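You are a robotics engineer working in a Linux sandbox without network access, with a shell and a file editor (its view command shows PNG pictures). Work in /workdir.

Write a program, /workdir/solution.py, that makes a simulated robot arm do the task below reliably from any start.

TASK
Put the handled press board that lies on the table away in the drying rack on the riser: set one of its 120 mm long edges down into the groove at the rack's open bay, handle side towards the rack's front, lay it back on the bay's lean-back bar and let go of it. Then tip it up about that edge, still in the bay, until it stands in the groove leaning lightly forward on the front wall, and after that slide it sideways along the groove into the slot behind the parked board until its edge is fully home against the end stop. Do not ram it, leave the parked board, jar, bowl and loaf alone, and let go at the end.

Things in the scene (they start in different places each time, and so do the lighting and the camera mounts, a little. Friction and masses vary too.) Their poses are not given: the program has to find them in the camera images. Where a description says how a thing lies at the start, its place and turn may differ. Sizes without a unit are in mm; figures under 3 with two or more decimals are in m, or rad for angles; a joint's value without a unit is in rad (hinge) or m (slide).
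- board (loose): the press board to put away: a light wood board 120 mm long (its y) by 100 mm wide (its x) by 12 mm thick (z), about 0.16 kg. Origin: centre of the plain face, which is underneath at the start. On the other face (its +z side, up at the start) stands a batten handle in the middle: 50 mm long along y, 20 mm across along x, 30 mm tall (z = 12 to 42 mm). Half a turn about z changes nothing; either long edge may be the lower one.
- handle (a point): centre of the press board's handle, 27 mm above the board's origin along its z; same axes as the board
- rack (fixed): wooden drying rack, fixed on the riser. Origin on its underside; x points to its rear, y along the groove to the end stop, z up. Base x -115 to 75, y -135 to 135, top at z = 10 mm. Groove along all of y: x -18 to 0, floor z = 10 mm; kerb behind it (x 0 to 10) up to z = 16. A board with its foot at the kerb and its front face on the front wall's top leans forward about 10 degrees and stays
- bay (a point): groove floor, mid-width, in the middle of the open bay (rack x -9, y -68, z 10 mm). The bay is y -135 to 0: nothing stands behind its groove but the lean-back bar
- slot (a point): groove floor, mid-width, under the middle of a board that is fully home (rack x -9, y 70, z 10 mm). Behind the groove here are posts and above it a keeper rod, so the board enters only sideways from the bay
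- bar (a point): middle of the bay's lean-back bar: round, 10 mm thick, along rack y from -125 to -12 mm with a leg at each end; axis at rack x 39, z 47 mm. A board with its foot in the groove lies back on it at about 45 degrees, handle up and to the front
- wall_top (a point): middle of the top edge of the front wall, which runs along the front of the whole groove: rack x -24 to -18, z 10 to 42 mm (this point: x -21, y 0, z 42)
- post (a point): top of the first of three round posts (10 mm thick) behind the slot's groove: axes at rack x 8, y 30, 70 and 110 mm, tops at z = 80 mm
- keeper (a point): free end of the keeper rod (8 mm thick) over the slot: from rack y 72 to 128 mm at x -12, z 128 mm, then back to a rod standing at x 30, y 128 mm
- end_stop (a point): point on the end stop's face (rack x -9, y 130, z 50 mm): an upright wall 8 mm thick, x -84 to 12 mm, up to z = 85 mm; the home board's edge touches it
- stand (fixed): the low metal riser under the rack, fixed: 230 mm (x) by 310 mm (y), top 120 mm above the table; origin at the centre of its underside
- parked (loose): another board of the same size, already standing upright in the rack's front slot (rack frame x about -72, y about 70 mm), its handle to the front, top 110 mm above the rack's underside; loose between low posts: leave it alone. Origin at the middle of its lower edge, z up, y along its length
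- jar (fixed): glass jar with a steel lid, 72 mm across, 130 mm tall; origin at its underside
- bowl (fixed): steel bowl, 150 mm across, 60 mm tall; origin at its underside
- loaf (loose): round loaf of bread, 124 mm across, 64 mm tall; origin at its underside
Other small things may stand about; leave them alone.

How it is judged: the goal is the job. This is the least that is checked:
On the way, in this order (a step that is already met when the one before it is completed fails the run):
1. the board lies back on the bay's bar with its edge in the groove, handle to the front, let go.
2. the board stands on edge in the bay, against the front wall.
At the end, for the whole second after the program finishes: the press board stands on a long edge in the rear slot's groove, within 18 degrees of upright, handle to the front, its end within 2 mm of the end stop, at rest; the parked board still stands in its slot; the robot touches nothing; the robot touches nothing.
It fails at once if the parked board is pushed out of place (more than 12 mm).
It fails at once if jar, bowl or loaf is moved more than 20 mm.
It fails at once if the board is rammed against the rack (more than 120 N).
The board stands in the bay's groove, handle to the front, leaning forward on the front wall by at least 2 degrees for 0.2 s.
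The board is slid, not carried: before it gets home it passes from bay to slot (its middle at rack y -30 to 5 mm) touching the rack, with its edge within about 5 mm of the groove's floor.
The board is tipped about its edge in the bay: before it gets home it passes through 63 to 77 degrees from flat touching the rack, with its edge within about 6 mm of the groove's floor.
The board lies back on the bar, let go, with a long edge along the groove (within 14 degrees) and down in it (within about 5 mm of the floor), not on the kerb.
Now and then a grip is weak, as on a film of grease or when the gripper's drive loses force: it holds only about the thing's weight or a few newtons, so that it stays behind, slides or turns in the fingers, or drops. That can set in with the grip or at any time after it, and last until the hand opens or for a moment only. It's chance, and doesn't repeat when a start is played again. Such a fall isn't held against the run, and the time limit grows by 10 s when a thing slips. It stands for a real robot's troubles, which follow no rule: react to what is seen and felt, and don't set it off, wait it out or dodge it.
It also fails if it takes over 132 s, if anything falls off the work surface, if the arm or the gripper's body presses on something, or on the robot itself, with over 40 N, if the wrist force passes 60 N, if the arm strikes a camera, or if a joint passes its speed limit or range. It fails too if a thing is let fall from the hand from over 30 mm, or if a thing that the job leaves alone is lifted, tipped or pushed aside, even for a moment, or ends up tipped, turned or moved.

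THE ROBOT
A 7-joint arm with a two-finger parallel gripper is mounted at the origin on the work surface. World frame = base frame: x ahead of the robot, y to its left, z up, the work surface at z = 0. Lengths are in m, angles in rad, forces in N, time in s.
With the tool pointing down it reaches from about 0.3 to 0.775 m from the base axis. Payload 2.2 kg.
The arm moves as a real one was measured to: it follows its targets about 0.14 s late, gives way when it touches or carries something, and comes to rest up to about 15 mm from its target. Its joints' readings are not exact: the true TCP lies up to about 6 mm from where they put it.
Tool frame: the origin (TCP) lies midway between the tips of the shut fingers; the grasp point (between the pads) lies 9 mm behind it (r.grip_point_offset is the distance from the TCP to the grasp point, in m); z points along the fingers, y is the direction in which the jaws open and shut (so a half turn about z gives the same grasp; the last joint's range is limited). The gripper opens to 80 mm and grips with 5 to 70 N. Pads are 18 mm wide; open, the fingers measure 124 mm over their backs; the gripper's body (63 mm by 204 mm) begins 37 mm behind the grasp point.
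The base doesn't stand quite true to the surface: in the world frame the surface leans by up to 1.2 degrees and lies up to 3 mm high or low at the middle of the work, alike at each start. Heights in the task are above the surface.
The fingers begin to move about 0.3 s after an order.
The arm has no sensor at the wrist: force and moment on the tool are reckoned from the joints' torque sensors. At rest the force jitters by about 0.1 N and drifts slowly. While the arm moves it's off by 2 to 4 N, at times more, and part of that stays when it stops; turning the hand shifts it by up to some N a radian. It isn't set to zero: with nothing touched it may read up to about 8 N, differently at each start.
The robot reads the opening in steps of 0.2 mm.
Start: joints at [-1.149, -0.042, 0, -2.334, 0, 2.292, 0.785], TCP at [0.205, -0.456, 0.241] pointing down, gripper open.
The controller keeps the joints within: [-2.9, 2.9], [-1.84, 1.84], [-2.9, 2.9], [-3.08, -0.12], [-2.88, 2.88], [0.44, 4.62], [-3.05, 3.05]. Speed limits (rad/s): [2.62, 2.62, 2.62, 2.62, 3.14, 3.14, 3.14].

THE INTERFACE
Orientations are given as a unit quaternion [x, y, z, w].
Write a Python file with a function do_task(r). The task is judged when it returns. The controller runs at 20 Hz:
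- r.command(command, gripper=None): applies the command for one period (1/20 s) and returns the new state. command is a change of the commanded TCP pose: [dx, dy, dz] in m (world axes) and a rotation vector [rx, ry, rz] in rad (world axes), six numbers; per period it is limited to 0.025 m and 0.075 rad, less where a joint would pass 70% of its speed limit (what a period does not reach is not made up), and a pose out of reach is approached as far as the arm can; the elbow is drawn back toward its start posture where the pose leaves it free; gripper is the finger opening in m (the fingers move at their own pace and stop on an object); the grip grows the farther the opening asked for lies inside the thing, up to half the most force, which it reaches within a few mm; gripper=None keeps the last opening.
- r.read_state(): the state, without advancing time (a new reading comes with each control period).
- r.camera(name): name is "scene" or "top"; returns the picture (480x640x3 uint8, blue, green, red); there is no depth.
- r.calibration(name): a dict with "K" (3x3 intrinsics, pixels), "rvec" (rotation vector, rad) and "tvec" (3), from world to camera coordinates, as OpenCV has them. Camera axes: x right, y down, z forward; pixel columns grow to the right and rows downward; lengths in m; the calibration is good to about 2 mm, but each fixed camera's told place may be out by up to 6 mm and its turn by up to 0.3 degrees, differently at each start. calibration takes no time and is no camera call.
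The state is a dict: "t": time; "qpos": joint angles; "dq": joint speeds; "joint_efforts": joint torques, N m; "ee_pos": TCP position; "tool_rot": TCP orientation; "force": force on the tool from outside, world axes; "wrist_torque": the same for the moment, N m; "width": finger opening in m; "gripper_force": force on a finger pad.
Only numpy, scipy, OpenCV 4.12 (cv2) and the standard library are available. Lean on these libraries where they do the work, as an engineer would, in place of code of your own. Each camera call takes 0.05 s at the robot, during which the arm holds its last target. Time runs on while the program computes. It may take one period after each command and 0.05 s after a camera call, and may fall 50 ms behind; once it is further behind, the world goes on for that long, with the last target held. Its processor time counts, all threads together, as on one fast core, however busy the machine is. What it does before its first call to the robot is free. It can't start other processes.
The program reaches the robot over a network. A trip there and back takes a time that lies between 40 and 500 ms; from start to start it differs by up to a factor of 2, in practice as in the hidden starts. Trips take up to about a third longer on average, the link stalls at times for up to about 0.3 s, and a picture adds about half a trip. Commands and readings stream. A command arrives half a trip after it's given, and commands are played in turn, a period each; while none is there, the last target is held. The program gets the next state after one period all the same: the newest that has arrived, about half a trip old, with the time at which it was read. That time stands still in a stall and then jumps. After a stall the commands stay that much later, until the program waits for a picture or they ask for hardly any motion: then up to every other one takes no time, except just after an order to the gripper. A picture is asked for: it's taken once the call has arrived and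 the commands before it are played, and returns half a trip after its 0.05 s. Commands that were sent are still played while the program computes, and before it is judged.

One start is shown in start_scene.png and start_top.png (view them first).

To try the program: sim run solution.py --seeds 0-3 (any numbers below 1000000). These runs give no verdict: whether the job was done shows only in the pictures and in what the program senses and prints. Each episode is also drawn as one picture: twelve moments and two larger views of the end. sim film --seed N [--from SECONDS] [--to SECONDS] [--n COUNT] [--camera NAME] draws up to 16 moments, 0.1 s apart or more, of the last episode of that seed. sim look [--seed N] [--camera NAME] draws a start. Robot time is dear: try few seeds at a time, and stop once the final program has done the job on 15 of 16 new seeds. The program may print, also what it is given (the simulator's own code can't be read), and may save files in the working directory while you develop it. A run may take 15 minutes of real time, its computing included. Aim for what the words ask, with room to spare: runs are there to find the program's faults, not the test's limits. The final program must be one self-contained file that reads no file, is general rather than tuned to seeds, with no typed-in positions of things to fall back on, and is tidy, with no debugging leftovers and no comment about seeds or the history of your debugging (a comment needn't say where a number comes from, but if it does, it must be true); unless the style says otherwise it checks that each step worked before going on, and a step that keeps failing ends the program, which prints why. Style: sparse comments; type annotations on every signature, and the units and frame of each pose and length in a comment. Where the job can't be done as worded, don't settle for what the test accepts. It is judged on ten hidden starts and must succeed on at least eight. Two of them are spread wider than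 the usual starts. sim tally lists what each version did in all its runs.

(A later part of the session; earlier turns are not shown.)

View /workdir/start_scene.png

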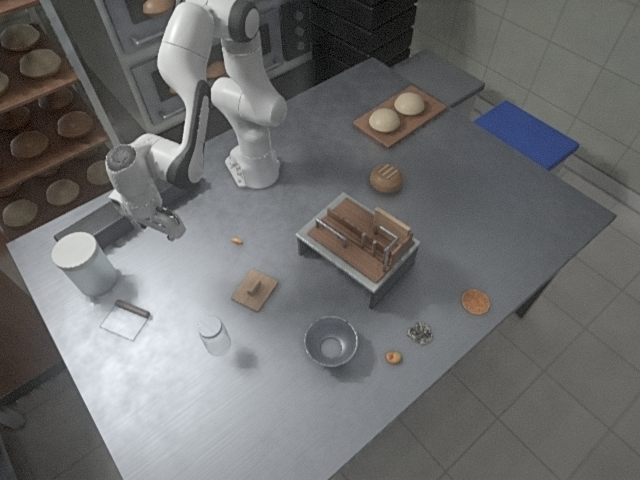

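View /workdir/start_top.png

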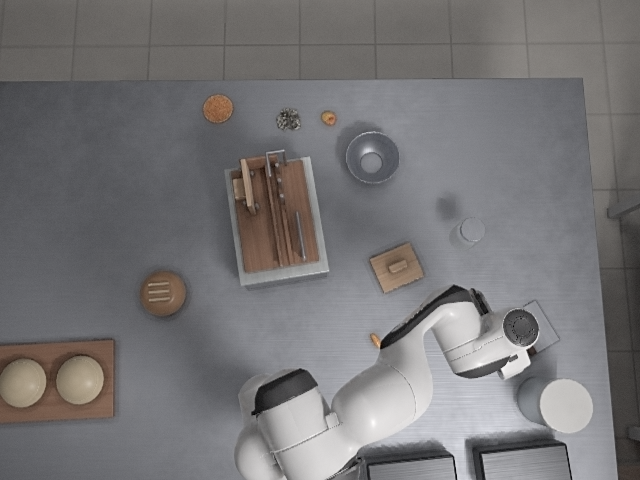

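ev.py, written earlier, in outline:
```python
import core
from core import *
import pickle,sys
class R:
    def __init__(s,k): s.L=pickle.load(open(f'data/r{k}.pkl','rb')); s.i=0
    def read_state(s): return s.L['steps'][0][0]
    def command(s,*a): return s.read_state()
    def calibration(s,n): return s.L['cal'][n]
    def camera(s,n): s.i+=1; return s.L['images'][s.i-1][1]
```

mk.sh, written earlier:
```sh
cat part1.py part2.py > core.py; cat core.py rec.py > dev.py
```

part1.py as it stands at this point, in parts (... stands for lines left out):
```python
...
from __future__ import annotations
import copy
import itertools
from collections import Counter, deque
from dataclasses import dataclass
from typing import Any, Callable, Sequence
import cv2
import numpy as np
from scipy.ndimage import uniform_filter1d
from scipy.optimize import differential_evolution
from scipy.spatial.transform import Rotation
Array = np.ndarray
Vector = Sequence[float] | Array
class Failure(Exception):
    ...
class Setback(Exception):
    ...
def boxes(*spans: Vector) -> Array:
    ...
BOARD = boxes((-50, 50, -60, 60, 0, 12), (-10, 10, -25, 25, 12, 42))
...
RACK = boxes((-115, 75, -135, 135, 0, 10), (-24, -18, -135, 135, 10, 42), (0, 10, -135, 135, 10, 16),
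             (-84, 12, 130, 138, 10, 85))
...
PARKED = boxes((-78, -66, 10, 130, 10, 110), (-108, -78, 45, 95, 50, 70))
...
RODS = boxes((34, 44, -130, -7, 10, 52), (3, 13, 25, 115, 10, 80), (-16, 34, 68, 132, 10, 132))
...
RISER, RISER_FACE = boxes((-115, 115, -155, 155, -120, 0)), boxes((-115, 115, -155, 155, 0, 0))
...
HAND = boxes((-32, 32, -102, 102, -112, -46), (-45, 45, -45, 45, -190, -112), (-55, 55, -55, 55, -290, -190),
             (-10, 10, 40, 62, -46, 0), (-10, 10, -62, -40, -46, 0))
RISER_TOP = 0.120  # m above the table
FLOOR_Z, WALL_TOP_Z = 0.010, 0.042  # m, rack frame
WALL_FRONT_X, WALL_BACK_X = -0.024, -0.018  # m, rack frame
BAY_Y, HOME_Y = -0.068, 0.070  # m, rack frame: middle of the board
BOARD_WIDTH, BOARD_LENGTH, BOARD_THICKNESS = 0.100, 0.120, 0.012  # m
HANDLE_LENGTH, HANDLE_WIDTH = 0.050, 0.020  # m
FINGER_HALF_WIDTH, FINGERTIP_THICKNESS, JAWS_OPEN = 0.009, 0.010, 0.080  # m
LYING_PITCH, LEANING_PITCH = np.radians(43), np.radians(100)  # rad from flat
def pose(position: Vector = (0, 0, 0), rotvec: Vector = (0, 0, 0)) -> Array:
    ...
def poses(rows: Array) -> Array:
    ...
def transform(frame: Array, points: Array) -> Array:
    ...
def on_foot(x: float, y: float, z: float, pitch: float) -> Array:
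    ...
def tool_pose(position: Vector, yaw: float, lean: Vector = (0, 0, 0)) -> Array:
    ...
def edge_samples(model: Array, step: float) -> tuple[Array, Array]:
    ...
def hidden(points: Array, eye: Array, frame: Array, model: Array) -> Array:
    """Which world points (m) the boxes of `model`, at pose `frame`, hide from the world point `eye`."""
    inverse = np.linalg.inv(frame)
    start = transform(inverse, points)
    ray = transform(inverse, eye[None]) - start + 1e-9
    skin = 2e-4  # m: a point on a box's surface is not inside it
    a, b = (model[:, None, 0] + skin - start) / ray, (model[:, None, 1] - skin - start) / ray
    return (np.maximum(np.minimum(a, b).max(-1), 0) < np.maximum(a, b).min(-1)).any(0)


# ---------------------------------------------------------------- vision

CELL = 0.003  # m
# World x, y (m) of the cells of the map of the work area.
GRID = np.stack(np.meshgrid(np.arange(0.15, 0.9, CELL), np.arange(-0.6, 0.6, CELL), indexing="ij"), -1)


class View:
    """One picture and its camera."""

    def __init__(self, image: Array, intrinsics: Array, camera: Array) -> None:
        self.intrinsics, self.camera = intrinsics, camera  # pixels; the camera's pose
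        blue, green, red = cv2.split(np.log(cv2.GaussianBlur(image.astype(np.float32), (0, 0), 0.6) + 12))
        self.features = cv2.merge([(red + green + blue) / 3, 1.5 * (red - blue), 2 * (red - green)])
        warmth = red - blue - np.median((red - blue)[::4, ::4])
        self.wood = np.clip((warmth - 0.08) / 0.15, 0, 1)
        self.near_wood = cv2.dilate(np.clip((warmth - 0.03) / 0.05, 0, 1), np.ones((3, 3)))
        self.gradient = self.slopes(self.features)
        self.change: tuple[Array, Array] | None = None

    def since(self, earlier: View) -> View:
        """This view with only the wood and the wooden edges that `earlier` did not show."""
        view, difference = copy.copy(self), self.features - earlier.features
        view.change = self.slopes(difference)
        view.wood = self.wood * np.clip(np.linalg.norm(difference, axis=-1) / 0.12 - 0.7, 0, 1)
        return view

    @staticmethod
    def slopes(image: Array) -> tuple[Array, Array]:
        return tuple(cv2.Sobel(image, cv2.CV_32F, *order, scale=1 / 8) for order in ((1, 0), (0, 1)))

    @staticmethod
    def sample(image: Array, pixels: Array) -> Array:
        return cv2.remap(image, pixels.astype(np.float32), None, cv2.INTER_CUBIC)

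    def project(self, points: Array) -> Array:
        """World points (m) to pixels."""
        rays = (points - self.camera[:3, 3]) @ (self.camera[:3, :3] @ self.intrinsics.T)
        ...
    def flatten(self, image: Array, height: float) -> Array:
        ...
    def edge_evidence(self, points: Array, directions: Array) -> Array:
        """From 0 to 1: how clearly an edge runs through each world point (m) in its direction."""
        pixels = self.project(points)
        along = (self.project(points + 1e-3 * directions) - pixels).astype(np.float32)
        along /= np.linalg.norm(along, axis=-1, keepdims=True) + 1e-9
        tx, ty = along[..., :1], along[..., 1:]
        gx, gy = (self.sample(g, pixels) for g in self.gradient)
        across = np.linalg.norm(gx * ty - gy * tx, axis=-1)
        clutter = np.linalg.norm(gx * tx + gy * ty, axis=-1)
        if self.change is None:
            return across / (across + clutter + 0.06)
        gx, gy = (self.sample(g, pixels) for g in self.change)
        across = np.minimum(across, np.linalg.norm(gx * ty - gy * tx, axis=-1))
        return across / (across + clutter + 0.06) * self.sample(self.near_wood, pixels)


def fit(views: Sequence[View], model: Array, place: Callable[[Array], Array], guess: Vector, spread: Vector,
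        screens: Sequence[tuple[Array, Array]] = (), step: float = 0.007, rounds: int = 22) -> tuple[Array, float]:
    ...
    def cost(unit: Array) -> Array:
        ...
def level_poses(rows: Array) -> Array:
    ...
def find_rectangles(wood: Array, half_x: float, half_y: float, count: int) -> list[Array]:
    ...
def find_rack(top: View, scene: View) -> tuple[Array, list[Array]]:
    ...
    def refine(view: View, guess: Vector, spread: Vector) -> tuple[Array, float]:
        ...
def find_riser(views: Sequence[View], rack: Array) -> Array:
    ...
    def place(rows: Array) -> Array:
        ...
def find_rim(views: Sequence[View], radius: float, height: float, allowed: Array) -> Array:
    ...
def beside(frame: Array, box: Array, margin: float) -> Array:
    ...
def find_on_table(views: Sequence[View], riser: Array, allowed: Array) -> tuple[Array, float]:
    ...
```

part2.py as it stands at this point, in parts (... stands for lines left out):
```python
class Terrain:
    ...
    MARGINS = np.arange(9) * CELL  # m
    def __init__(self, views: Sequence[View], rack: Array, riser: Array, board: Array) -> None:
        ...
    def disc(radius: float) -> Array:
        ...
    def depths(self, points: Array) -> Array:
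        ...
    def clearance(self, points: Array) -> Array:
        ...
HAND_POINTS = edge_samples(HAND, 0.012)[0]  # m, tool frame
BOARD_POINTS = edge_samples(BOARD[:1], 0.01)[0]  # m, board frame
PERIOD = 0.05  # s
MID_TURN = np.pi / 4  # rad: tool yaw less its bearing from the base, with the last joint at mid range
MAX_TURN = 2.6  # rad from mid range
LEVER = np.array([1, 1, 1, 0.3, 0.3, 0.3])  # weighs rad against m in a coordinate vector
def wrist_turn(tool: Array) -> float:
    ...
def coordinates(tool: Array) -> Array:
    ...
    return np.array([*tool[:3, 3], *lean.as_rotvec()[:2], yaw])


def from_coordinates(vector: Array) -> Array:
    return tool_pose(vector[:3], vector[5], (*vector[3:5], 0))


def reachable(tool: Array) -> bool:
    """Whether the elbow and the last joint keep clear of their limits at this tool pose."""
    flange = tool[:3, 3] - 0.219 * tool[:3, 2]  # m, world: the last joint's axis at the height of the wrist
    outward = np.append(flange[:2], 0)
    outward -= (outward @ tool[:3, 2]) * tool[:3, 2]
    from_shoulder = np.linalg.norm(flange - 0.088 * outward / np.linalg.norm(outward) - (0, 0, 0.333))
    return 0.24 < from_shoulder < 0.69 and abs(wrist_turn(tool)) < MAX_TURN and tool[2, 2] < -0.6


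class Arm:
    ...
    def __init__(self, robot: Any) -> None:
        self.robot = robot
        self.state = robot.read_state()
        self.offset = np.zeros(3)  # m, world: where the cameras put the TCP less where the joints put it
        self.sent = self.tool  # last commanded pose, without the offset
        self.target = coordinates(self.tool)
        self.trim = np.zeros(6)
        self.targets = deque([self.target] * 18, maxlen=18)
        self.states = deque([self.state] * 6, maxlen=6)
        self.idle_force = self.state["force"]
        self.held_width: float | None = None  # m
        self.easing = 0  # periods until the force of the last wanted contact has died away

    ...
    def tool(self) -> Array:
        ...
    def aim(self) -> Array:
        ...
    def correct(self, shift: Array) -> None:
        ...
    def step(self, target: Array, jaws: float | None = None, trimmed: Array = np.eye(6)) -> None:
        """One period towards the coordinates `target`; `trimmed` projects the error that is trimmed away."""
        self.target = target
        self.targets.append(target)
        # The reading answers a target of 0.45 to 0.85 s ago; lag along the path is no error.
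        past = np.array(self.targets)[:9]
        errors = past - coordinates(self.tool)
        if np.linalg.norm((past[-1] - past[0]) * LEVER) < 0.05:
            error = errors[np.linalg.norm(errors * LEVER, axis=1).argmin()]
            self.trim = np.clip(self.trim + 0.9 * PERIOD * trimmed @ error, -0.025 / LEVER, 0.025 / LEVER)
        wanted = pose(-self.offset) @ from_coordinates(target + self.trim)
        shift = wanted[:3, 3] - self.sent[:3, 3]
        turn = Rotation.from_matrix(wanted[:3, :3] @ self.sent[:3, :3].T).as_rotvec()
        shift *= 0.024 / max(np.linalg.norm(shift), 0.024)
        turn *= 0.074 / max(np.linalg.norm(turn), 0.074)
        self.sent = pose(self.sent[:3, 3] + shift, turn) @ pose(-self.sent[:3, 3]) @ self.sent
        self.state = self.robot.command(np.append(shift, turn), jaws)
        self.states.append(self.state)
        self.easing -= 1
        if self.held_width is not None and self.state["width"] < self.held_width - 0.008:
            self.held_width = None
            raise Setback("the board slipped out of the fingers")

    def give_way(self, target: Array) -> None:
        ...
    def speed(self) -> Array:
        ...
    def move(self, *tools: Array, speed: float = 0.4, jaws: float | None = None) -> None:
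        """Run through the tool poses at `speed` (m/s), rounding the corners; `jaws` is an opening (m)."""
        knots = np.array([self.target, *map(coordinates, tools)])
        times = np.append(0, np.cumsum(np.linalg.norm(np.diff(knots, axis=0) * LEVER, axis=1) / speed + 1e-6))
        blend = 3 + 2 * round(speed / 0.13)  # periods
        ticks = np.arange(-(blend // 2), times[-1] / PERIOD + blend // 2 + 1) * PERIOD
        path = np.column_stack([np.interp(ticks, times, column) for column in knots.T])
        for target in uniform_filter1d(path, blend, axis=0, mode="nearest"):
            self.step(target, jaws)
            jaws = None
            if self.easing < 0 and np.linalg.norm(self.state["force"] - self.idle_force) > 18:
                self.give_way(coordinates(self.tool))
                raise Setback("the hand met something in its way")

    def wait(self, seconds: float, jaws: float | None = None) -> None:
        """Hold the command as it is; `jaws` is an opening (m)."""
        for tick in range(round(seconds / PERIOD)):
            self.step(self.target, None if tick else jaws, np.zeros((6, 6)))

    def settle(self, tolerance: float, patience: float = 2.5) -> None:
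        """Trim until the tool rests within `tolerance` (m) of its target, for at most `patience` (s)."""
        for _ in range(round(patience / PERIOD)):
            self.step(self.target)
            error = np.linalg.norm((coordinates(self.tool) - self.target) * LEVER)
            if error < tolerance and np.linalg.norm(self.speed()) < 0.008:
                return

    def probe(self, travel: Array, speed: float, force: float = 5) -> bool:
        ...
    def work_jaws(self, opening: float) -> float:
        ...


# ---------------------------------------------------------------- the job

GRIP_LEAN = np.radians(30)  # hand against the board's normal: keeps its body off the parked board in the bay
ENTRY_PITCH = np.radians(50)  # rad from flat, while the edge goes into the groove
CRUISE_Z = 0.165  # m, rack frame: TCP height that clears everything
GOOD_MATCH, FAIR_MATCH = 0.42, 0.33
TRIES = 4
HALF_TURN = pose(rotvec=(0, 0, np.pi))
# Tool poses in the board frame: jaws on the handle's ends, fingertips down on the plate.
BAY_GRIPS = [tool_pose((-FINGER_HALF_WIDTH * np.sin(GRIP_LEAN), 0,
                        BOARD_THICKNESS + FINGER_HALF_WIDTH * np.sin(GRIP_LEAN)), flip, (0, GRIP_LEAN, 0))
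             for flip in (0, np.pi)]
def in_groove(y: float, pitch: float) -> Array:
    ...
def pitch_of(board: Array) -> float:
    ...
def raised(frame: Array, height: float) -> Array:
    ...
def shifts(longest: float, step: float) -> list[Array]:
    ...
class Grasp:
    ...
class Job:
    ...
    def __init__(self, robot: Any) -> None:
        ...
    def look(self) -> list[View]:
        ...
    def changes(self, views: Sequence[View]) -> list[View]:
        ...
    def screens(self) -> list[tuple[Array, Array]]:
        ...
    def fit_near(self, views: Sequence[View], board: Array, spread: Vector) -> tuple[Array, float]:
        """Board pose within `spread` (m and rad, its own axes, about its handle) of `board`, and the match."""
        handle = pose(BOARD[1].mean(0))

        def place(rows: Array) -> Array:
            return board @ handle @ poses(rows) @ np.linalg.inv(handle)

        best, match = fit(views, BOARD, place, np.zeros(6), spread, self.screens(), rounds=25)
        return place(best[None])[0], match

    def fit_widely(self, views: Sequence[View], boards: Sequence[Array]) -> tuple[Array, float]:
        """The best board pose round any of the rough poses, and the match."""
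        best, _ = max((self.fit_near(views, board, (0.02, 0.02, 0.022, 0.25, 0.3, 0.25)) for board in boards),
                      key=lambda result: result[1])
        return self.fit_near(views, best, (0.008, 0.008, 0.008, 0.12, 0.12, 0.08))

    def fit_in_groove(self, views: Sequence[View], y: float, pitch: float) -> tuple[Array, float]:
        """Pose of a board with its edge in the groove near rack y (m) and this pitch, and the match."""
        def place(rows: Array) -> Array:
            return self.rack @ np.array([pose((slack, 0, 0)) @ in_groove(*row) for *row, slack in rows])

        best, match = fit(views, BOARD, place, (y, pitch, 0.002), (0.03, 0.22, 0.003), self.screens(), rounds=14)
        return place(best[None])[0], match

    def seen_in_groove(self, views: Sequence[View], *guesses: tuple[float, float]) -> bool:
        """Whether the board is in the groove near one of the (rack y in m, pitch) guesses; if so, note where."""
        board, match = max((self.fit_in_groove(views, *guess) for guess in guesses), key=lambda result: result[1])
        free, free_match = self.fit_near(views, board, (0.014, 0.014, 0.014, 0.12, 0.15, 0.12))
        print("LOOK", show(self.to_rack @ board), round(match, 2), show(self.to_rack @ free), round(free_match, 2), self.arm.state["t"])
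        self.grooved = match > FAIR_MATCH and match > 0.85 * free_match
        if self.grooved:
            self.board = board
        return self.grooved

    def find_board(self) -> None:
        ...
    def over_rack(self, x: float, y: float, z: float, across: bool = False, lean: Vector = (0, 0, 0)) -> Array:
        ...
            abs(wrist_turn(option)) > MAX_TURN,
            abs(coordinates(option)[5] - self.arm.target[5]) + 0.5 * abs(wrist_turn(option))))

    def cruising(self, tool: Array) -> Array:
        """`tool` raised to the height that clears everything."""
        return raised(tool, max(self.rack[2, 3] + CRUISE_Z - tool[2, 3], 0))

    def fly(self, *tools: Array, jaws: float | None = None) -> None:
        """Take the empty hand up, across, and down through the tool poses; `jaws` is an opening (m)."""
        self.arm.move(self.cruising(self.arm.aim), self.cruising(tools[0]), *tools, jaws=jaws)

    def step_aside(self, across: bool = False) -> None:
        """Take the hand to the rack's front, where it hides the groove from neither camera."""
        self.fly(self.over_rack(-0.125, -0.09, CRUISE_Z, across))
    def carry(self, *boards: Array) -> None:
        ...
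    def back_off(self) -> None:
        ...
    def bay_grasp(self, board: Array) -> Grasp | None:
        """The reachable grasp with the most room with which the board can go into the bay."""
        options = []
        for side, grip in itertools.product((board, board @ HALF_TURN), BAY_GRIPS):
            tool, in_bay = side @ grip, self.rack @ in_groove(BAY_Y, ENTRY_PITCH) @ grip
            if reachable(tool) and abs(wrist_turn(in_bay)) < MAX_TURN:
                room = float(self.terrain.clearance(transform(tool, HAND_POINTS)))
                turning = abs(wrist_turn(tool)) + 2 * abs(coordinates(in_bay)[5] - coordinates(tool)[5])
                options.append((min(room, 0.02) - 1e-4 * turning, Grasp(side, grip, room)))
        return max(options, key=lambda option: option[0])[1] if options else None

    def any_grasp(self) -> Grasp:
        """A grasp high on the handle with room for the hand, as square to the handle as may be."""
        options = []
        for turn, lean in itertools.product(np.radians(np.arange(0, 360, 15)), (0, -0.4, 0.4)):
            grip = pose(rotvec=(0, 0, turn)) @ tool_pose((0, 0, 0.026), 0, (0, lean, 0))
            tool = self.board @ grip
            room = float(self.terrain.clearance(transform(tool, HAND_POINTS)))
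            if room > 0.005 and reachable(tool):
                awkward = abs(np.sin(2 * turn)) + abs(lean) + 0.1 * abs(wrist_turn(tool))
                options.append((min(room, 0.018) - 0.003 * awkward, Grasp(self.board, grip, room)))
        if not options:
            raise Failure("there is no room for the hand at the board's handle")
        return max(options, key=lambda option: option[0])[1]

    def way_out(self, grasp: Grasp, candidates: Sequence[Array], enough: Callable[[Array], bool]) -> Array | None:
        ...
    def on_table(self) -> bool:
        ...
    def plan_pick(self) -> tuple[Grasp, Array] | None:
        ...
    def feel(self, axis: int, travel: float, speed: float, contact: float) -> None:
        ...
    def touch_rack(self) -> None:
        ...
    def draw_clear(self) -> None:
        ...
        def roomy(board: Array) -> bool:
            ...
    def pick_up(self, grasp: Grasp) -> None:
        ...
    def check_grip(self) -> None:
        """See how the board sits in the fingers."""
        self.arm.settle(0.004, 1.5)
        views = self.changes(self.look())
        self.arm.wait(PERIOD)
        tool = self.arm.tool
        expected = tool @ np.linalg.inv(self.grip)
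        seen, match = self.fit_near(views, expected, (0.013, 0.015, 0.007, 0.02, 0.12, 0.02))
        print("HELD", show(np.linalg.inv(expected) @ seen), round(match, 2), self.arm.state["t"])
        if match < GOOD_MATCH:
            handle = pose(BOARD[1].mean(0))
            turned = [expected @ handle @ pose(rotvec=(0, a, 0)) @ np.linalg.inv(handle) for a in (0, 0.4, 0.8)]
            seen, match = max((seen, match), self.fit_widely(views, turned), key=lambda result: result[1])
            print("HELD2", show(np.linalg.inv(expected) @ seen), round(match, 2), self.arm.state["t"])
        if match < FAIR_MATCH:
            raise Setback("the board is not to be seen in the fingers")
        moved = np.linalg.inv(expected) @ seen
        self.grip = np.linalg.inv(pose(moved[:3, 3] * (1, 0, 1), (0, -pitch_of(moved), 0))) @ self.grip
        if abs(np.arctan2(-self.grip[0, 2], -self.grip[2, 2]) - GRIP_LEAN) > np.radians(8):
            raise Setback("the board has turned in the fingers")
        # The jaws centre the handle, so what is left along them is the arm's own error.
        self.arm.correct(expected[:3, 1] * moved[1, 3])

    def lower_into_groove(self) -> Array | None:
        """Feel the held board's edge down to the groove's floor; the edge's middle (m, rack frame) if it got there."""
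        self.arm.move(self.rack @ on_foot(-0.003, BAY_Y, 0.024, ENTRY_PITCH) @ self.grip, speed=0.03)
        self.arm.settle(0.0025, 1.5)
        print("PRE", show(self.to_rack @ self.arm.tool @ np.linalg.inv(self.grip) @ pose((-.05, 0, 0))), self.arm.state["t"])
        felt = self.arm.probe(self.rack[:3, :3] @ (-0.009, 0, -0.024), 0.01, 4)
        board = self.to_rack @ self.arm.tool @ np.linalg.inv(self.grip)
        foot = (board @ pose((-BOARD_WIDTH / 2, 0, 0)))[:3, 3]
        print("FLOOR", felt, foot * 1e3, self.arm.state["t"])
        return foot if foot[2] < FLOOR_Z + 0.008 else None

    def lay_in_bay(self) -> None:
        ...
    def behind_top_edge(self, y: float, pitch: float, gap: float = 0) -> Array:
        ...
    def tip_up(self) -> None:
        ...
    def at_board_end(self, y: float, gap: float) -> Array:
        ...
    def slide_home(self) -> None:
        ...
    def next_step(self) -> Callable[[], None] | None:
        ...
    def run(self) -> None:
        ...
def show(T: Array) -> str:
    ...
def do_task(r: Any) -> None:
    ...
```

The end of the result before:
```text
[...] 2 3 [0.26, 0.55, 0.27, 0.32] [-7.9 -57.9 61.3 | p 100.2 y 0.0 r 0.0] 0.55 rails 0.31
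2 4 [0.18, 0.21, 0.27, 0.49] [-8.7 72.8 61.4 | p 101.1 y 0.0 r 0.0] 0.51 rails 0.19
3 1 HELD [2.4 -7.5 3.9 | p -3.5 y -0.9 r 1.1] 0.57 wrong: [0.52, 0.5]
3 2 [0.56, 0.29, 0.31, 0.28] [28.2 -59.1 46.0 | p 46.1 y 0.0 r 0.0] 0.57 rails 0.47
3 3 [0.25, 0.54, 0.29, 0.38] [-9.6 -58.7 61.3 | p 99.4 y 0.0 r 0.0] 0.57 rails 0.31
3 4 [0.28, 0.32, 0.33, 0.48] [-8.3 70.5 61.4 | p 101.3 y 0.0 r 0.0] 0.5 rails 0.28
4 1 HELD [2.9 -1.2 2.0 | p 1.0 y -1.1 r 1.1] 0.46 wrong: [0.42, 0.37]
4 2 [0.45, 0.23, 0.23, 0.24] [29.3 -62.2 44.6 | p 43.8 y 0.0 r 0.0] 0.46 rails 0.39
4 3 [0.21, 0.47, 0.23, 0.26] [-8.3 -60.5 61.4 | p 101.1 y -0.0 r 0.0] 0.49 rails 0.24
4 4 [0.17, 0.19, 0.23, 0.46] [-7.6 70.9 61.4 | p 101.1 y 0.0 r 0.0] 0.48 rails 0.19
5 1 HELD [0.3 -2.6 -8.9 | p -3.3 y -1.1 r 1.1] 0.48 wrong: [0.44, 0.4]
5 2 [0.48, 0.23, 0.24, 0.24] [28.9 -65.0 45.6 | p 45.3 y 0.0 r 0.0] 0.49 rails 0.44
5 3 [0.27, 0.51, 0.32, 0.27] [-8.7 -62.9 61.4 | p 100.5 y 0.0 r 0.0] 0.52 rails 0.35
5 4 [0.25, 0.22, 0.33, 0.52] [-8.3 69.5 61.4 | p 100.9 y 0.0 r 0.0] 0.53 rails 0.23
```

```bash
cd /workdir; cat > hue.py <<'E'
from ev import *
ims=[]
for k,i,j,V,tool,s,meta in each([2,4,5,3]):
    if i not in (1,2): continue
    for c in (0,1):
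        v=V[c]; bg=j.background[c]; u=v.project(transform(j.rack,np.array([[0,-.05,.06]]))[0]).astype(int)-50
        cr=lambda im:cv2.resize(im[u[1]:u[1]+100,u[0]:u[0]+100],None,fx=2.2,fy=2.2,interpolation=cv2.INTER_CUBIC)
        f=v.features; rb=f[...,1]/1.5; rg=f[...,2]/2; rb=rb-np.median(rb); rg=rg-np.median(rg)
        h=(1-rg/np.maximum(rb,.06))*(rb>.05)
        ims+=[cr(j.robot.L['images'][2*i+c][1]),cr(cv2.applyColorMap(np.clip((h-.15)*500,0,255).astype(np.uint8),cv2.COLORMAP_JET))]
cv2.imwrite('pics/a.png',np.vstack([np.hstack(ims[i:i+8]) for i in range(0,len(ims),8)]))
E
OMP_NUM_THREADS=1 python3 hue.py
```

View /workdir/pics/a.png

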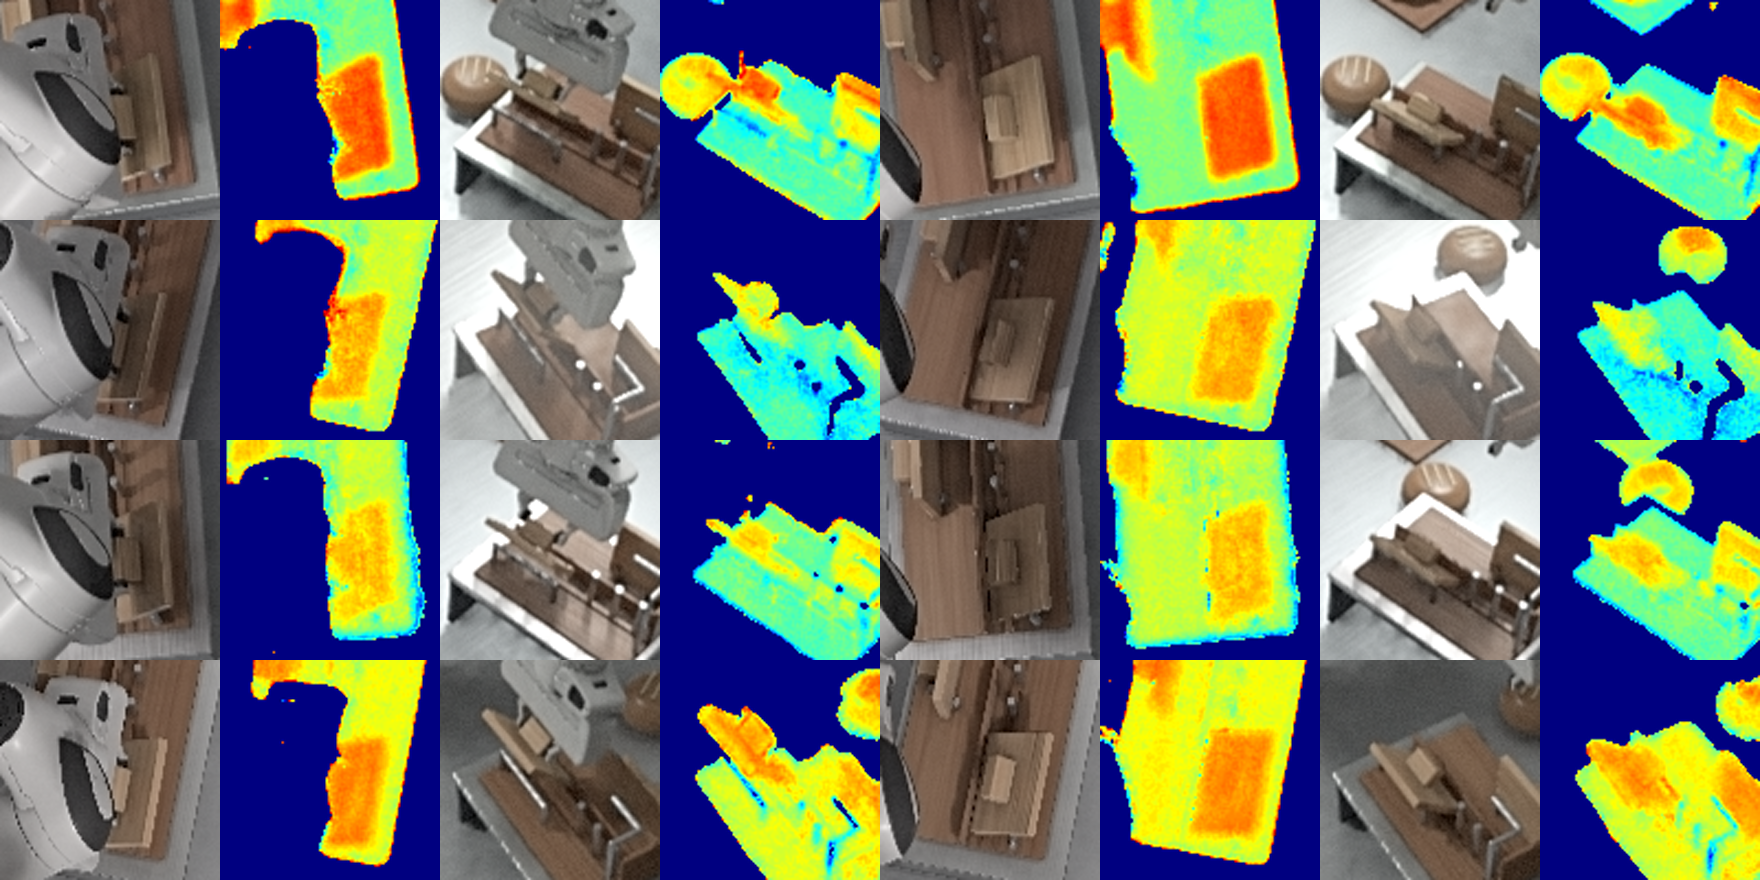

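```bash
cd /workdir; python3 - <<'E'
s=open('part1.py').read()
a=s.index("        warmth = red - blue -"); b=s.index("    @staticmethod\n    def slopes")
s=s[:a]+'''        warmth, redness = (red - other - np.median((red - other)[::4, ::4]) for other in (blue, green))
        self.wood = np.clip((warmth - 0.08) / 0.15, 0, 1)
        self.tinted = np.clip((warmth - 0.03) / 0.05, 0, 1)
        self.yellowness = cv2.blur(1 - redness / np.maximum(warmth, 0.06), (2, 2))
        self.gradient = self.slopes(self.features)
        self.change: tuple[Array, Array] | None = None
        self.near_board = self.tinted

    def since(self, earlier: View) -> View:
        """This view with only the wood yellower than the rack, and only its edges that `earlier` did not show."""
        view = copy.copy(self)
        view.change = self.slopes(self.features - earlier.features)
        usual = np.median(earlier.yellowness[earlier.wood > 0.3])
        rack = np.where(earlier.tinted > 0.9, np.minimum(earlier.yellowness, usual), usual)
        view.wood = self.tinted * np.clip((self.yellowness - rack - 0.015) / 0.04, 0, 1)
        view.near_board = cv2.dilate(view.wood, np.ones((3, 3)))
        return view

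'''+s[b:]
s=s.replace("self.sample(self.near_wood, pixels)","self.sample(self.near_board, pixels)").replace("cv2.blur(1 - redness / np.maximum(warmth, 0.06), (2, 2))","cv2.GaussianBlur(1 - redness / np.maximum(warmth, 0.06), (3, 3), 0)")
open('part1.py','w').write(s)
E
sh mk.sh; OMP_NUM_THREADS=1 python3 ev.py 1 2 3 4 5; sed -i 's/^        ims+=.*/        ims+=[cr(j.robot.L["images"][2*i+c][1]),cr(cv2.cvtColor((v.since(bg).wood*255).astype(np.uint8),cv2.COLOR_GRAY2BGR))]/; s/not in (1,2)/not in (1,2,3,4)/;s/\[2,4,5,3\]/[2,4,5]/' hue.py; python3 hue.py
```

View /workdir/pics/a.png

```text
1 1 [0.01, 0.01, 0.02, 0.03] [-7.0 89.6 60.2 | p 90.9 y 0.0 r 0.0] 0.06 rails 0.04
1 2 [0.02, 0.02, 0.03, 0.03] [-4.2 88.4 60.6 | p 93.2 y 0.0 r 0.0] 0.05 rails 0.04
1 3 HELD [0.3 -4.8 2.9 | p -0.4 y 0.6 r 0.7] 0.53 wrong: [0.46, 0.41]
1 4 [0.5, 0.18, 0.13, 0.1] [30.1 -61.0 46.2 | p 46.4 y 0.0 r 0.0] 0.53 rails 0.44
1 5 [0.15, 0.47, 0.25, 0.14] [-9.9 -61.0 61.3 | p 99.1 y 0.0 r 0.0] 0.48 rails 0.22
1 6 [0.05, 0.18, 0.34, 0.44] [-9.5 71.5 61.2 | p 98.5 y 0.0 r 0.0] 0.45 rails 0.12
2 1 HELD [6.5 -3.4 -1.7 | p -1.4 y -1.1 r 0.9] 0.51 wrong: [0.41, 0.35]
2 2 [0.5, 0.15, 0.12, 0.13] [28.9 -59.7 44.3 | p 43.3 y 0.0 r 0.0] 0.52 rails 0.43
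2 3 [0.21, 0.55, 0.21, 0.2] [-7.9 -57.9 61.3 | p 100.3 y -0.0 r 0.0] 0.55 rails 0.27
2 4 [0.04, 0.14, 0.22, 0.48] [-8.7 72.0 61.4 | p 101.0 y 0.0 r 0.0] 0.51 rails 0.09
3 1 HELD [2.7 -7.4 4.1 | p -3.5 y -0.7 r 1.1] 0.5 wrong: [0.44, 0.43]
3 2 [0.48, 0.12, 0.11, 0.08] [28.6 -59.0 46.3 | p 46.6 y 0.0 r 0.0] 0.5 rails 0.41
3 3 [0.13, 0.43, 0.18, 0.16] [-9.4 -58.9 61.2 | p 98.6 y 0.0 r 0.0] 0.46 rails 0.19
3 4 [0.04, 0.1, 0.21, 0.33] [-9.7 74.2 61.2 | p 98.4 y 0.0 r 0.0] 0.38 rails 0.06
4 1 HELD [0.7 -3.6 0.6 | p 0.9 y -0.9 r 1.0] 0.42 wrong: [0.38, 0.3]
4 2 [0.4, 0.11, 0.11, 0.06] [29.4 -62.2 44.6 | p 43.8 y 0.0 r 0.0] 0.41 rails 0.34
4 3 [0.1, 0.34, 0.15, 0.12] [-7.8 -60.8 61.3 | p 100.2 y -0.0 r 0.0] 0.34 rails 0.13
4 4 [0.02, 0.09, 0.16, 0.35] [-5.1 71.0 61.4 | p 101.7 y -0.0 r 0.0] 0.37 rails 0.04
5 1 HELD [-3.2 -2.4 -8.8 | p -6.9 y -0.7 r 0.1] 0.33 wrong: [0.33, 0.3]
5 2 [0.39, 0.09, 0.1, 0.03] [29.0 -65.1 46.1 | p 46.3 y 0.0 r 0.0] 0.4 rails 0.31
5 3 [0.16, 0.37, 0.21, 0.1] [-8.0 -62.8 61.4 | p 100.8 y 0.0 r 0.0] 0.38 rails 0.23
5 4 [0.02, 0.09, 0.2, 0.33] [-8.1 68.9 61.3 | p 99.9 y 0.0 r 0.0] 0.35 rails 0.06
```

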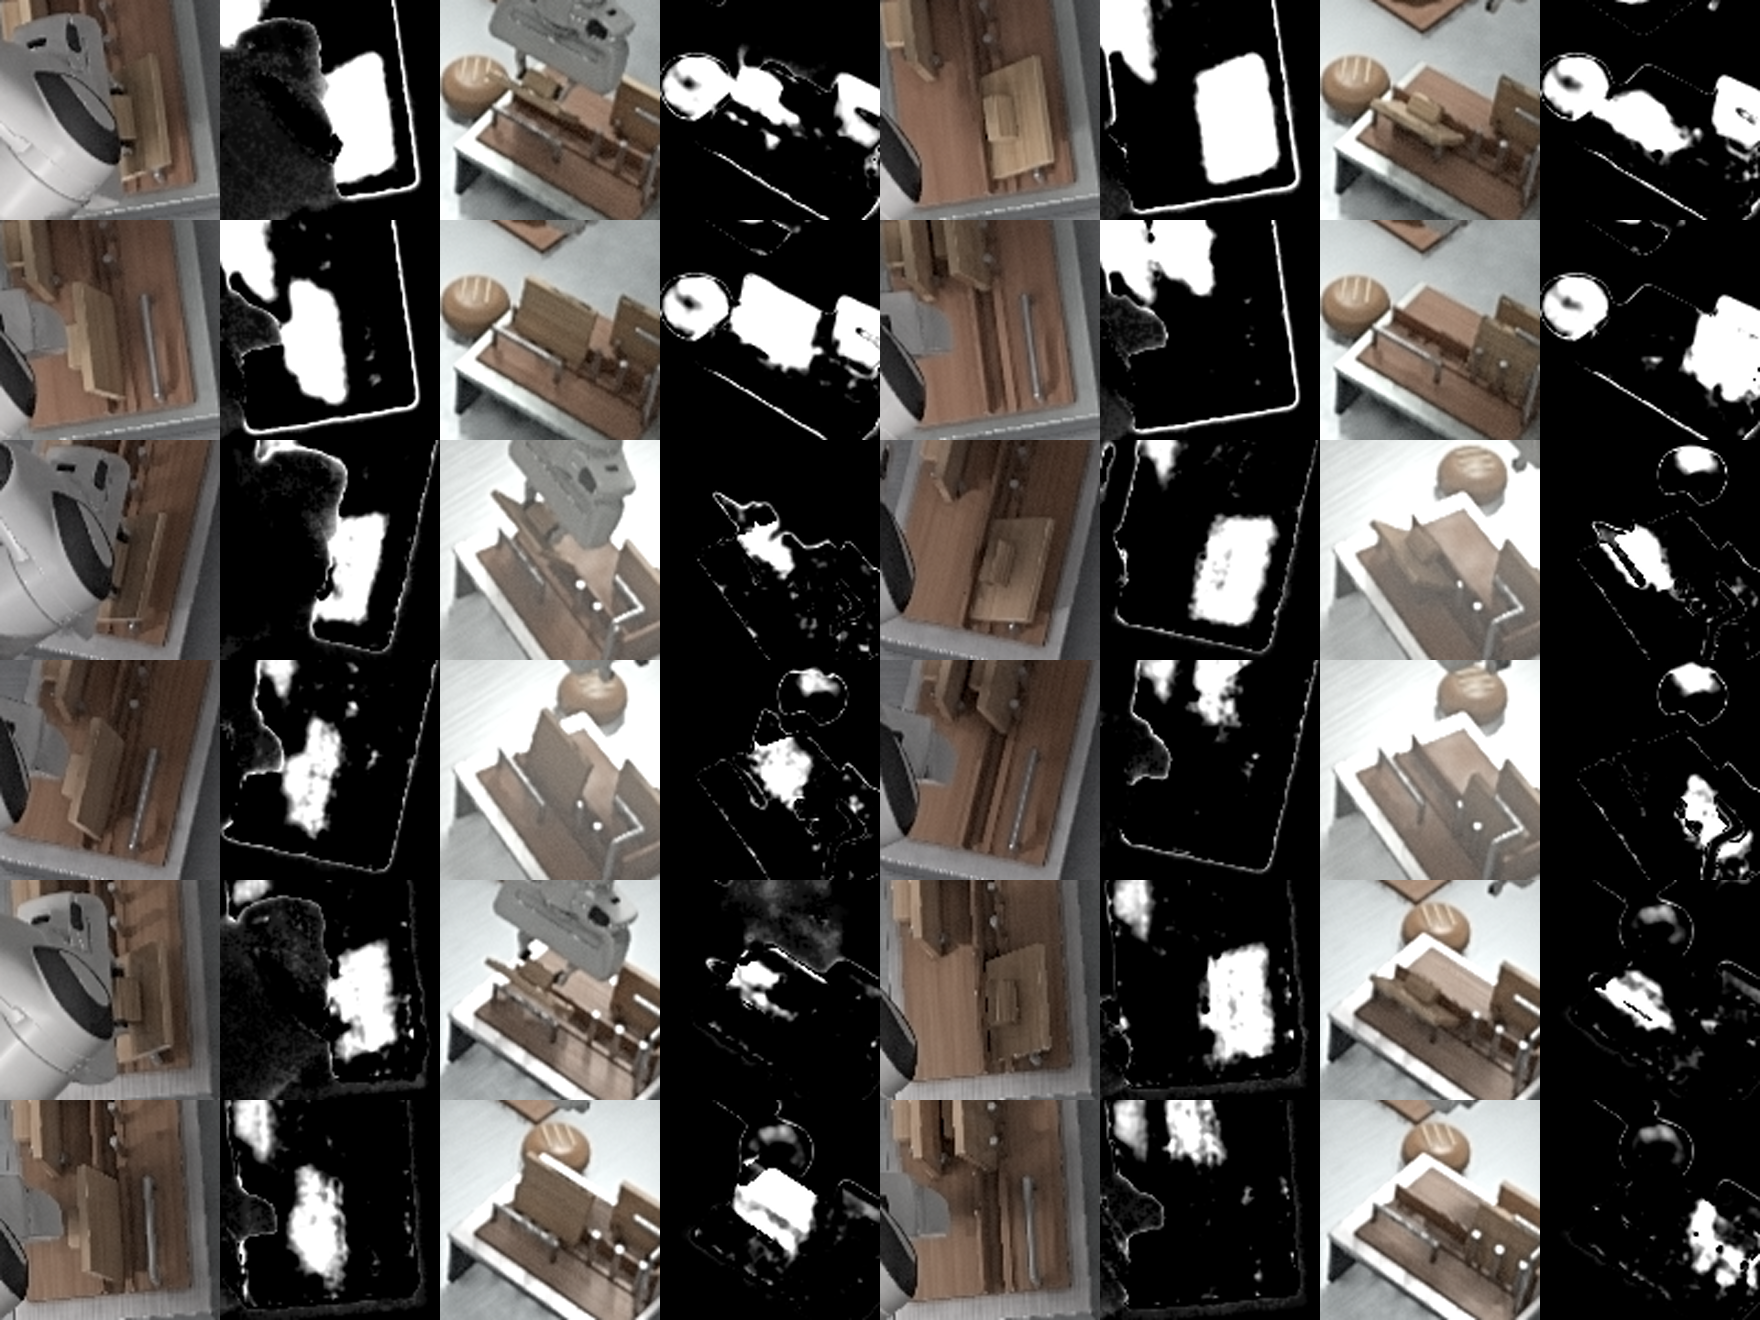

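```bash
cd /workdir; python3 - <<'E'
def rep(a,b,n=1):
    global s
    assert s.count(a)>=1,a
    s=s.replace(a,b)
s=open('part1.py').read()
a=s.index("        self.tinted = "); b=s.index("    @staticmethod\n    def slopes")
s=s[:a]+'''        self.near_wood = cv2.dilate(np.clip((warmth - 0.03) / 0.05, 0, 1), np.ones((3, 3)))
        self.yellowness = cv2.GaussianBlur(1 - redness / np.maximum(warmth, 0.06), (3, 3), 0)
        self.gradient = self.slopes(self.features)
        self.change: tuple[Array, Array] | None = None

    def since(self, earlier: View) -> View:
        """This view with only the wooden edges and the wood that are new; the board is yellower than the rack."""
        view = copy.copy(self)
        view.change = self.slopes(self.features - earlier.features)
        yellower = np.clip((self.yellowness - earlier.yellowness - 0.015) / 0.04, 0, 1)
        view.wood = self.wood * np.maximum(yellower, 1 - earlier.wood)
        return view

'''+s[b:]
rep("self.near_board","self.near_wood")
rep("""/ total

""","""/ total

""")
open('part1.py','w').write(s)

s=open('part2.py').read()
a=s.index("def reachable"); b=s.index("class Arm")
s=s[:a]+'''def wrist_centre(tool: Array) -> Array:
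    """About where (m, world) the wrist is at this tool pose."""
    head = tool[:3, 3] - 0.219 * tool[:3, 2]  # m, world: on the last joint's axis, level with the wrist
    outward = np.append(head[:2], 0)
    outward -= (outward @ tool[:3, 2]) * tool[:3, 2]
    return head - 0.088 * outward / np.linalg.norm(outward)


def reachable(tool: Array) -> bool:
    """Whether the elbow and the last joint keep clear of their limits at this tool pose."""
    from_shoulder = np.linalg.norm(wrist_centre(tool) - (0, 0, 0.333))
    return 0.24 < from_shoulder < 0.69 and abs(wrist_turn(tool)) < MAX_TURN and tool[2, 2] < -0.6


def cramp(tool: Array) -> float:
    """How far (m) the wrist is inside the circle round the base in which the elbow tends to swing."""
    return max(0.33 - float(np.linalg.norm(wrist_centre(tool)[:2])), 0)


'''+s[b:]
rep("min(room, 0.02) - 1e-4 * turning,","min(room, 0.02) - 1e-4 * turning - 0.06 * cramp(tool),")
rep("awkward = abs(np.sin(2 * turn)) + abs(lean) + 0.1 * abs(wrist_turn(tool))","awkward = abs(np.sin(2 * turn)) + abs(lean) + 0.1 * abs(wrist_turn(tool)) + 10 * cramp(tool)")
rep("""            error = errors[np.linalg.norm(errors * LEVER, axis=1).argmin()]
""","""            error = np.clip(errors[np.linalg.norm(errors * LEVER, axis=1).argmin()], -0.01 / LEVER, 0.01 / LEVER)
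""")
rep("""            if self.easing < 0 and np.linalg.norm(self.state["force"] - self.idle_force) > 18:
                self.give_way(coordinates(self.tool))
                raise Setback("the hand met something in its way")
""","""            if self.easing < 0:
                load = self.state["force"] - self.idle_force
                self.idle_force = self.idle_force + 0.02 * load
                if np.linalg.norm(load) > 18:
                    self.give_way(coordinates(self.tool))
                    raise Setback("the hand met something in its way")
""")
rep("""        self.idle_force = self.state["force"]
""","""        self.idle_force = self.state["force"]  # N, world: the reading with nothing touched; it drifts
""")
a=s.index("    def settle"); b=s.index("    def probe")
s=s[:a]+'''    def settle(self, tolerance: float, patience: float = 1.5) -> None:
        """Trim until the tool rests within `tolerance` (m) of its target, for at most `patience` (s)."""
        goal = self.aim
        for _ in range(3):
            for _ in range(round(patience / PERIOD)):
                self.step(self.target)
                error = np.linalg.norm((coordinates(self.tool) - self.target) * LEVER)
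                if error < tolerance and np.linalg.norm(self.speed()) < 0.008:
                    return
            if error < 0.014:
                return
            # The controller drops what the joints' speed limits cut off: start afresh from where the arm is.
            print("RESYNC", error)
            self.wait(0.5)
            self.sent, self.trim = pose(-self.offset) @ self.tool, np.zeros(6)
            self.give_way(coordinates(self.tool))
            self.move(goal, speed=0.08)
        raise Setback("the arm did not get to its target")

'''+s[b:]
s=s.replace(", 1.5)",")") if False else s
import re
s=re.sub(r"settle\(([\d.]+), 1\.5\)",r"settle(\1)",s)
rep('''        self.arm.move(self.cruising(self.arm.aim), self.cruising(tools[0]), *tools, jaws=jaws)''','''        self.arm.move(self.cruising(self.arm.aim), self.cruising(tool), tool, speed=speed, jaws=jaws)''')
rep('''def fly(self, *tools: Array, jaws: float | None = None) -> None:
        """Take the empty hand up, across, and down through the tool poses; `jaws` is an opening (m)."""''','''def fly(self, tool: Array, jaws: float | None = None) -> None:
        """Take the empty hand up, across, and down to the tool pose; `jaws` is an opening (m)."""
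        speed = 0.4 if tool[2, 3] > self.rack[2, 3] else 0.3 - 1.5 * min(cramp(tool), 0.06)  # m/s''')
rep("(-0.009, 0, -0.024), 0.01, 4)","(-0.012, 0, -0.034), 0.01, 4)")
rep("return foot if foot[2] < FLOOR_Z + 0.008 else None","return foot if felt and foot[2] < FLOOR_Z + 0.009 else None")
a=s.index("        seen, match = self.fit_near(views, expected, (0.013"); b=s.index("        moved = np.linalg.inv(expected)")
s=s[:a]+'''        handle = pose(BOARD[1].mean(0))
        fits = [self.fit_near(views, expected @ handle @ pose(rotvec=(0, sag, 0)) @ np.linalg.inv(handle),
                              (0.01, 0.007, 0.011, 0.01, spread, 0.01))
                for sag, spread in ((0, 0.1), (0.4, 0.2), (0.8, 0.2))]
        seen, match = max(fits, key=lambda result: result[1] + 0.02 * (result is fits[0]))
        print("HELD", show(np.linalg.inv(expected) @ seen), [round(f[1], 2) for f in fits], self.arm.state["t"])
        if match < FAIR_MATCH:
            raise Setback("the board is not to be seen in the fingers")
'''+s[b:]
rep("GOOD_MATCH, FAIR_MATCH = 0.42, 0.33","GOOD_MATCH, FAIR_MATCH = 0.40, 0.32")
a=s.index("    def seen_in_groove"); b=s.index("    # Moving")
s=s[:a]+'''    def seen_in_groove(self, views: Sequence[View], guesses: Sequence[tuple[float, float]], least: float) -> bool:
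        """Whether the board is in the groove near a (rack y in m, pitch) guess, with a match over `least`."""
        board, match = max((self.fit_in_groove(views, *guess) for guess in guesses), key=lambda result: result[1])
        free, free_match = self.fit_near(views, board, (0.014, 0.014, 0.014, 0.12, 0.15, 0.12))
        print("LOOK", show(self.to_rack @ board), round(match, 2), show(self.to_rack @ free), round(free_match, 2), self.arm.state["t"])
        self.grooved = match > max(least, 0.87 * free_match)
        if self.grooved:
            self.board = board
        return self.grooved

    def find_on_rack(self, views: Sequence[View]) -> tuple[Array, float]:
        """Pose of a board that lies handle up anywhere on the rack, and the match."""
        height = self.rack[2, 3] + WALL_TOP_Z  # m, world z
        wood = views[0].flatten(views[0].wood, height) * ~beside(self.riser, RISER[0], 0.04)
        (x, y, yaw), = find_rectangles(wood, BOARD_WIDTH / 2, BOARD_LENGTH / 2, 1)
        rough = [pose((x, y, height), (0, 0, yaw + turn)) @ pose(rotvec=(0, pitch, 0))
                 for turn in (0, np.pi / 2) for pitch in (-0.55, 0, 0.55)]
        best, _ = max((self.fit_near(views, board, (0.02, 0.02, 0.022, 0.25, 0.3, 0.25)) for board in rough),
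                      key=lambda result: result[1])
        return self.fit_near(views, best, (0.008, 0.008, 0.008, 0.12, 0.12, 0.08))

    def find_board(self) -> None:
        """Look for the board: first where it was left in the groove, then everywhere."""
        left = self.to_rack @ self.board
        if self.grooved and self.seen_in_groove(self.changes(self.look()), [(left[1, 3], pitch_of(left))], GOOD_MATCH):
            return
        self.fly(self.out_of_view)
        self.arm.wait(0.2)
        views = self.look()
        self.board, match = find_on_table(views, self.riser, self.terrain.grown[0] < -0.5)
        self.grooved = False
        print("TABLE", show(self.board), round(match, 2))
        if match > 0.48:
            return
        views = self.changes(views)
        self.board, match = max((self.board, match), self.find_on_rack(views), key=lambda result: result[1])
        print("RACK", show(self.to_rack @ self.board), round(match, 2))
        guesses = [(BAY_Y, LYING_PITCH), *((y, LEANING_PITCH) for y in np.linspace(BAY_Y, HOME_Y, 4))]
        if not self.seen_in_groove(views, guesses, max(FAIR_MATCH, 0.87 * match)) and match < FAIR_MATCH:
            raise Failure("the board is not to be seen handle up, on the table or on the rack")

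'''+s[b:]
a=s.index("    def fit_widely"); b=s.index("    def fit_in_groove")
s=s[:a]+s[b:]
open('part2.py','w').write(s)
E
sh mk.sh; sim run dev.py --seeds 7-9
```

```text
seed 7: ran (85.52 s, 2.65 s of it while the program computed)
  peaks (forces smoothed over 0.04 s; joint_speed as a share of its limit): {'wrist_N': 16.62, 'joint_speed': 0.34}
  printed:
    1 s: touch rack
    TOUCH 2 -6.0 [-52.6 -111.4 16.0 | p -179.9 y -0.0 r 0.1] 10.2083
    TOUCH 0 -2.5 [-30.5 -108.3 30.0 | p -179.9 y -0.5 r -0.0] 13.4167
    TOUCH 1 -1.4 [-19.0 -143.6 32.9 | p 179.3 y -0.0 r 0.2] 17.9083
    18 s: draw clear
    DRAW [0.0 0.0 26.0 | p -180.0 y -90.0 r 0.0] 0.024 [20.  34.6  0. ] 18.3667
    DRAWGRIP 0.0007440000000000001 [-1.2 1.6 -12.6 | p 0.2 y 0.2 r 0.0] 27.4583
    Setback: the fingers did not close on the handle.
    TABLE [448.8 -278.7 0.0 | p -0.0 y 2.9 r 0.0] 0.58
    32 s: draw clear
    DRAW [0.0 0.0 26.0 | p -180.0 y -90.0 r 0.0] 0.024 [20.  34.6  0. ] 32.4167
    DRAWGRIP 0.000992 [-1.0 -0.1 -12.6 | p 0.4 y -0.3 r 0.0] 44.2333
    Setback: the fingers did not close on the handle.
    TABLE [448.9 -278.6 0.0 | p -0.0 y 3.2 r 0.0] 0.58
    49 s: draw clear
    DRAW [0.0 0.0 26.0 | p -180.0 y -90.0 r 0.0] 0.024 [20.  34.6  0. ] 49.15
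    DRAWGRIP 0.000992 [-1.1 0.1 -12.6 | p 0.5 y -0.3 r 0.0] 60.7667
    Setback: the fingers did not close on the handle.
    TABLE [448.9 -278.6 0.0 | p -0.0 y 2.9 r 0.0] 0.58
    66 s: draw clear
    DRAW [0.0 0.0 26.0 | p -180.0 y -90.0 r 0.0] 0.024 [20.  34.6  0. ] 65.725
    DRAWGRIP 0.000992 [-1.0 0.1 -12.6 | p 0.5 y -0.3 r 0.0] 77.3583
    Setback: the fingers did not close on the handle.
    TABLE [448.8 -278.7 0.0 | p -0.0 y 2.9 r 0.0] 0.58
    Stopped: the step 'draw clear' has not worked in 4 tries.
    log 6
seed 8: ran (80.77 s, 1.82 s of it while the program computed)
  peaks (forces smoothed over 0.04 s; joint_speed as a share of its limit): {'wrist_N': 16.83, 'joint_speed': 0.48}
  printed:
    1 s: touch rack
    TOUCH 2 -5.7 [-52.1 -111.5 15.7 | p -179.9 y 0.1 r 0.0] 9.875
    TOUCH 0 4.2 [-37.2 -108.8 26.8 | p -179.4 y -0.7 r 0.1] 12.5583
    TOUCH 1 4.7 [-21.3 -149.7 32.7 | p 179.7 y -0.1 r 0.2] 16.4083
    17 s: lay in bay
    GRASP [356.9 -288.8 0.0 | p -0.0 y 17.9 r 0.0] 0.024 16.85
    DOWN [3.6 0.3 5.8 | p 0.2 y -0.1 r -0.3] 26.0083
    GRIP 0.049848 35.26036216018838 27.45
    HELD [2.0 -3.3 -1.1 | p 3.8 y -0.0 r -0.0] [0.62, 0.49, 0.41] 35.575
    PRE [-2.9 -63.9 25.9 | p 50.9 y -0.6 r 0.1] 38.6833
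    FLOOR True [ -7.5 -70.2   7.7] 41.95
    LOOK [26.3 -68.8 44.0 | p 42.9 y -0.0 r 0.0] 0.56 [27.1 -68.7 44.1 | p 44.5 y 0.4 r 0.4] 0.57 47.5167
    48 s: tip up
    TIP [-6.2 -69.6 96.2 | p 180.0 y 0.1 r 0.8] [-6.1 -68.8 94.6 | p 180.0 y 0.0 r 0.0] [ 0.6 -0.9 -1.4] 58.4
    LOOK [-9.0 -68.7 61.3 | p 100.3 y -0.0 r 0.0] 0.58 [-9.2 -68.5 61.1 | p 100.0 y -0.1 r 1.1] 0.58 60.8083
    61 s: slide home
    START False [-16.3 -136.3 73.1 | p 179.9 y -90.1 r -0.1] 68.2083
    SLIDE False [-11.0 -14.6 74.4 | p -179.4 y -89.8 r 0.6] 73.45
    HOME True [-12.2 1.8 75.0 | p -179.9 y -90.0 r 0.1] 76.25
    LOOK [-7.9 69.6 61.3 | p 100.1 y -0.0 r 0.0] 0.5 [-8.4 69.4 67.6 | p 100.9 y 1.2 r 1.5] 0.53 77.95
    Done: the board is home against the end stop.
    log 7
seed 9: ran (83.75 s, 1.85 s of it while the program computed)
  peaks (forces smoothed over 0.04 s; joint_speed as a share of its limit): {'wrist_N': 16.91, 'joint_speed': 0.7}
  printed:
    1 s: touch rack
    TOUCH 2 -5.8 [-52.3 -111.4 15.8 | p -179.9 y -0.0 r 0.1] 10.15
    TOUCH 0 -6.0 [-27.0 -108.2 30.1 | p -179.9 y -0.2 r -0.1] 13.3917
    TOUCH 1 1.3 [-21.0 -146.3 32.4 | p 179.5 y -0.1 r 0.2] 17.6333
    18 s: lay in bay
    GRASP [395.7 -155.9 0.0 | p -0.0 y -163.9 r 0.0] 0.024 18.0833
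    RESYNC 0.01735606104728463
    DOWN [-2.0 0.2 4.6 | p -0.2 y -0.2 r -0.1] 29.7833
    GRIP 0.049848 35.64042502628581 31.2083
    RESYNC 0.02850400525986889
    HELD [-3.3 -4.5 1.6 | p -1.9 y 0.6 r -0.6] [0.56, 0.45, 0.37] 41.575
    PRE [-2.6 -72.4 28.5 | p 49.7 y 0.1 r 0.1] 44.5583
    FLOOR True [ -6.2 -66.8  12.2] 46.75
    LOOK [28.2 -59.3 44.9 | p 44.2 y 0.0 r 0.0] 0.49 [25.5 -59.6 43.1 | p 41.6 y -0.5 r 1.0] 0.5 50.3667
    50 s: tip up
    TIP [-6.3 -61.2 96.6 | p -179.9 y 0.0 r 0.0] [-6.1 -59.3 94.6 | p -180.0 y 0.0 r 0.0] [ 0.6 -1.8  1.1] 61.2417
    LOOK [-9.4 -57.6 61.3 | p 99.5 y 0.0 r 0.0] 0.52 [-10.2 -56.9 59.3 | p 99.3 y -0.1 r 0.9] 0.54 63.6417
    64 s: slide home
    START False [-15.8 -128.3 77.8 | p 179.8 y -90.8 r -0.3] 71.1083
    SLIDE False [-11.9 -16.9 73.8 | p -179.9 y -90.0 r 0.1] 76.0667
    HOME True [-11.8 0.8 74.5 | p -179.8 y -90.0 r 0.3] 79.0917
    LOOK [-8.0 69.1 61.3 | p 100.2 y 0.0 r 0.0] 0.53 [-8.0 70.3 60.9 | p 101.0 y -0.1 r 2.9] 0.54 80.8
    Done: the board is home against the end stop.
    log 8
seed 7 drawn, picture: /workdir/pics/film_27_7.png
seed 8 drawn, picture: /workdir/pics/film_27_8.png
seed 9 drawn, picture: /workdir/pics/film_27_9.png
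3 run
```

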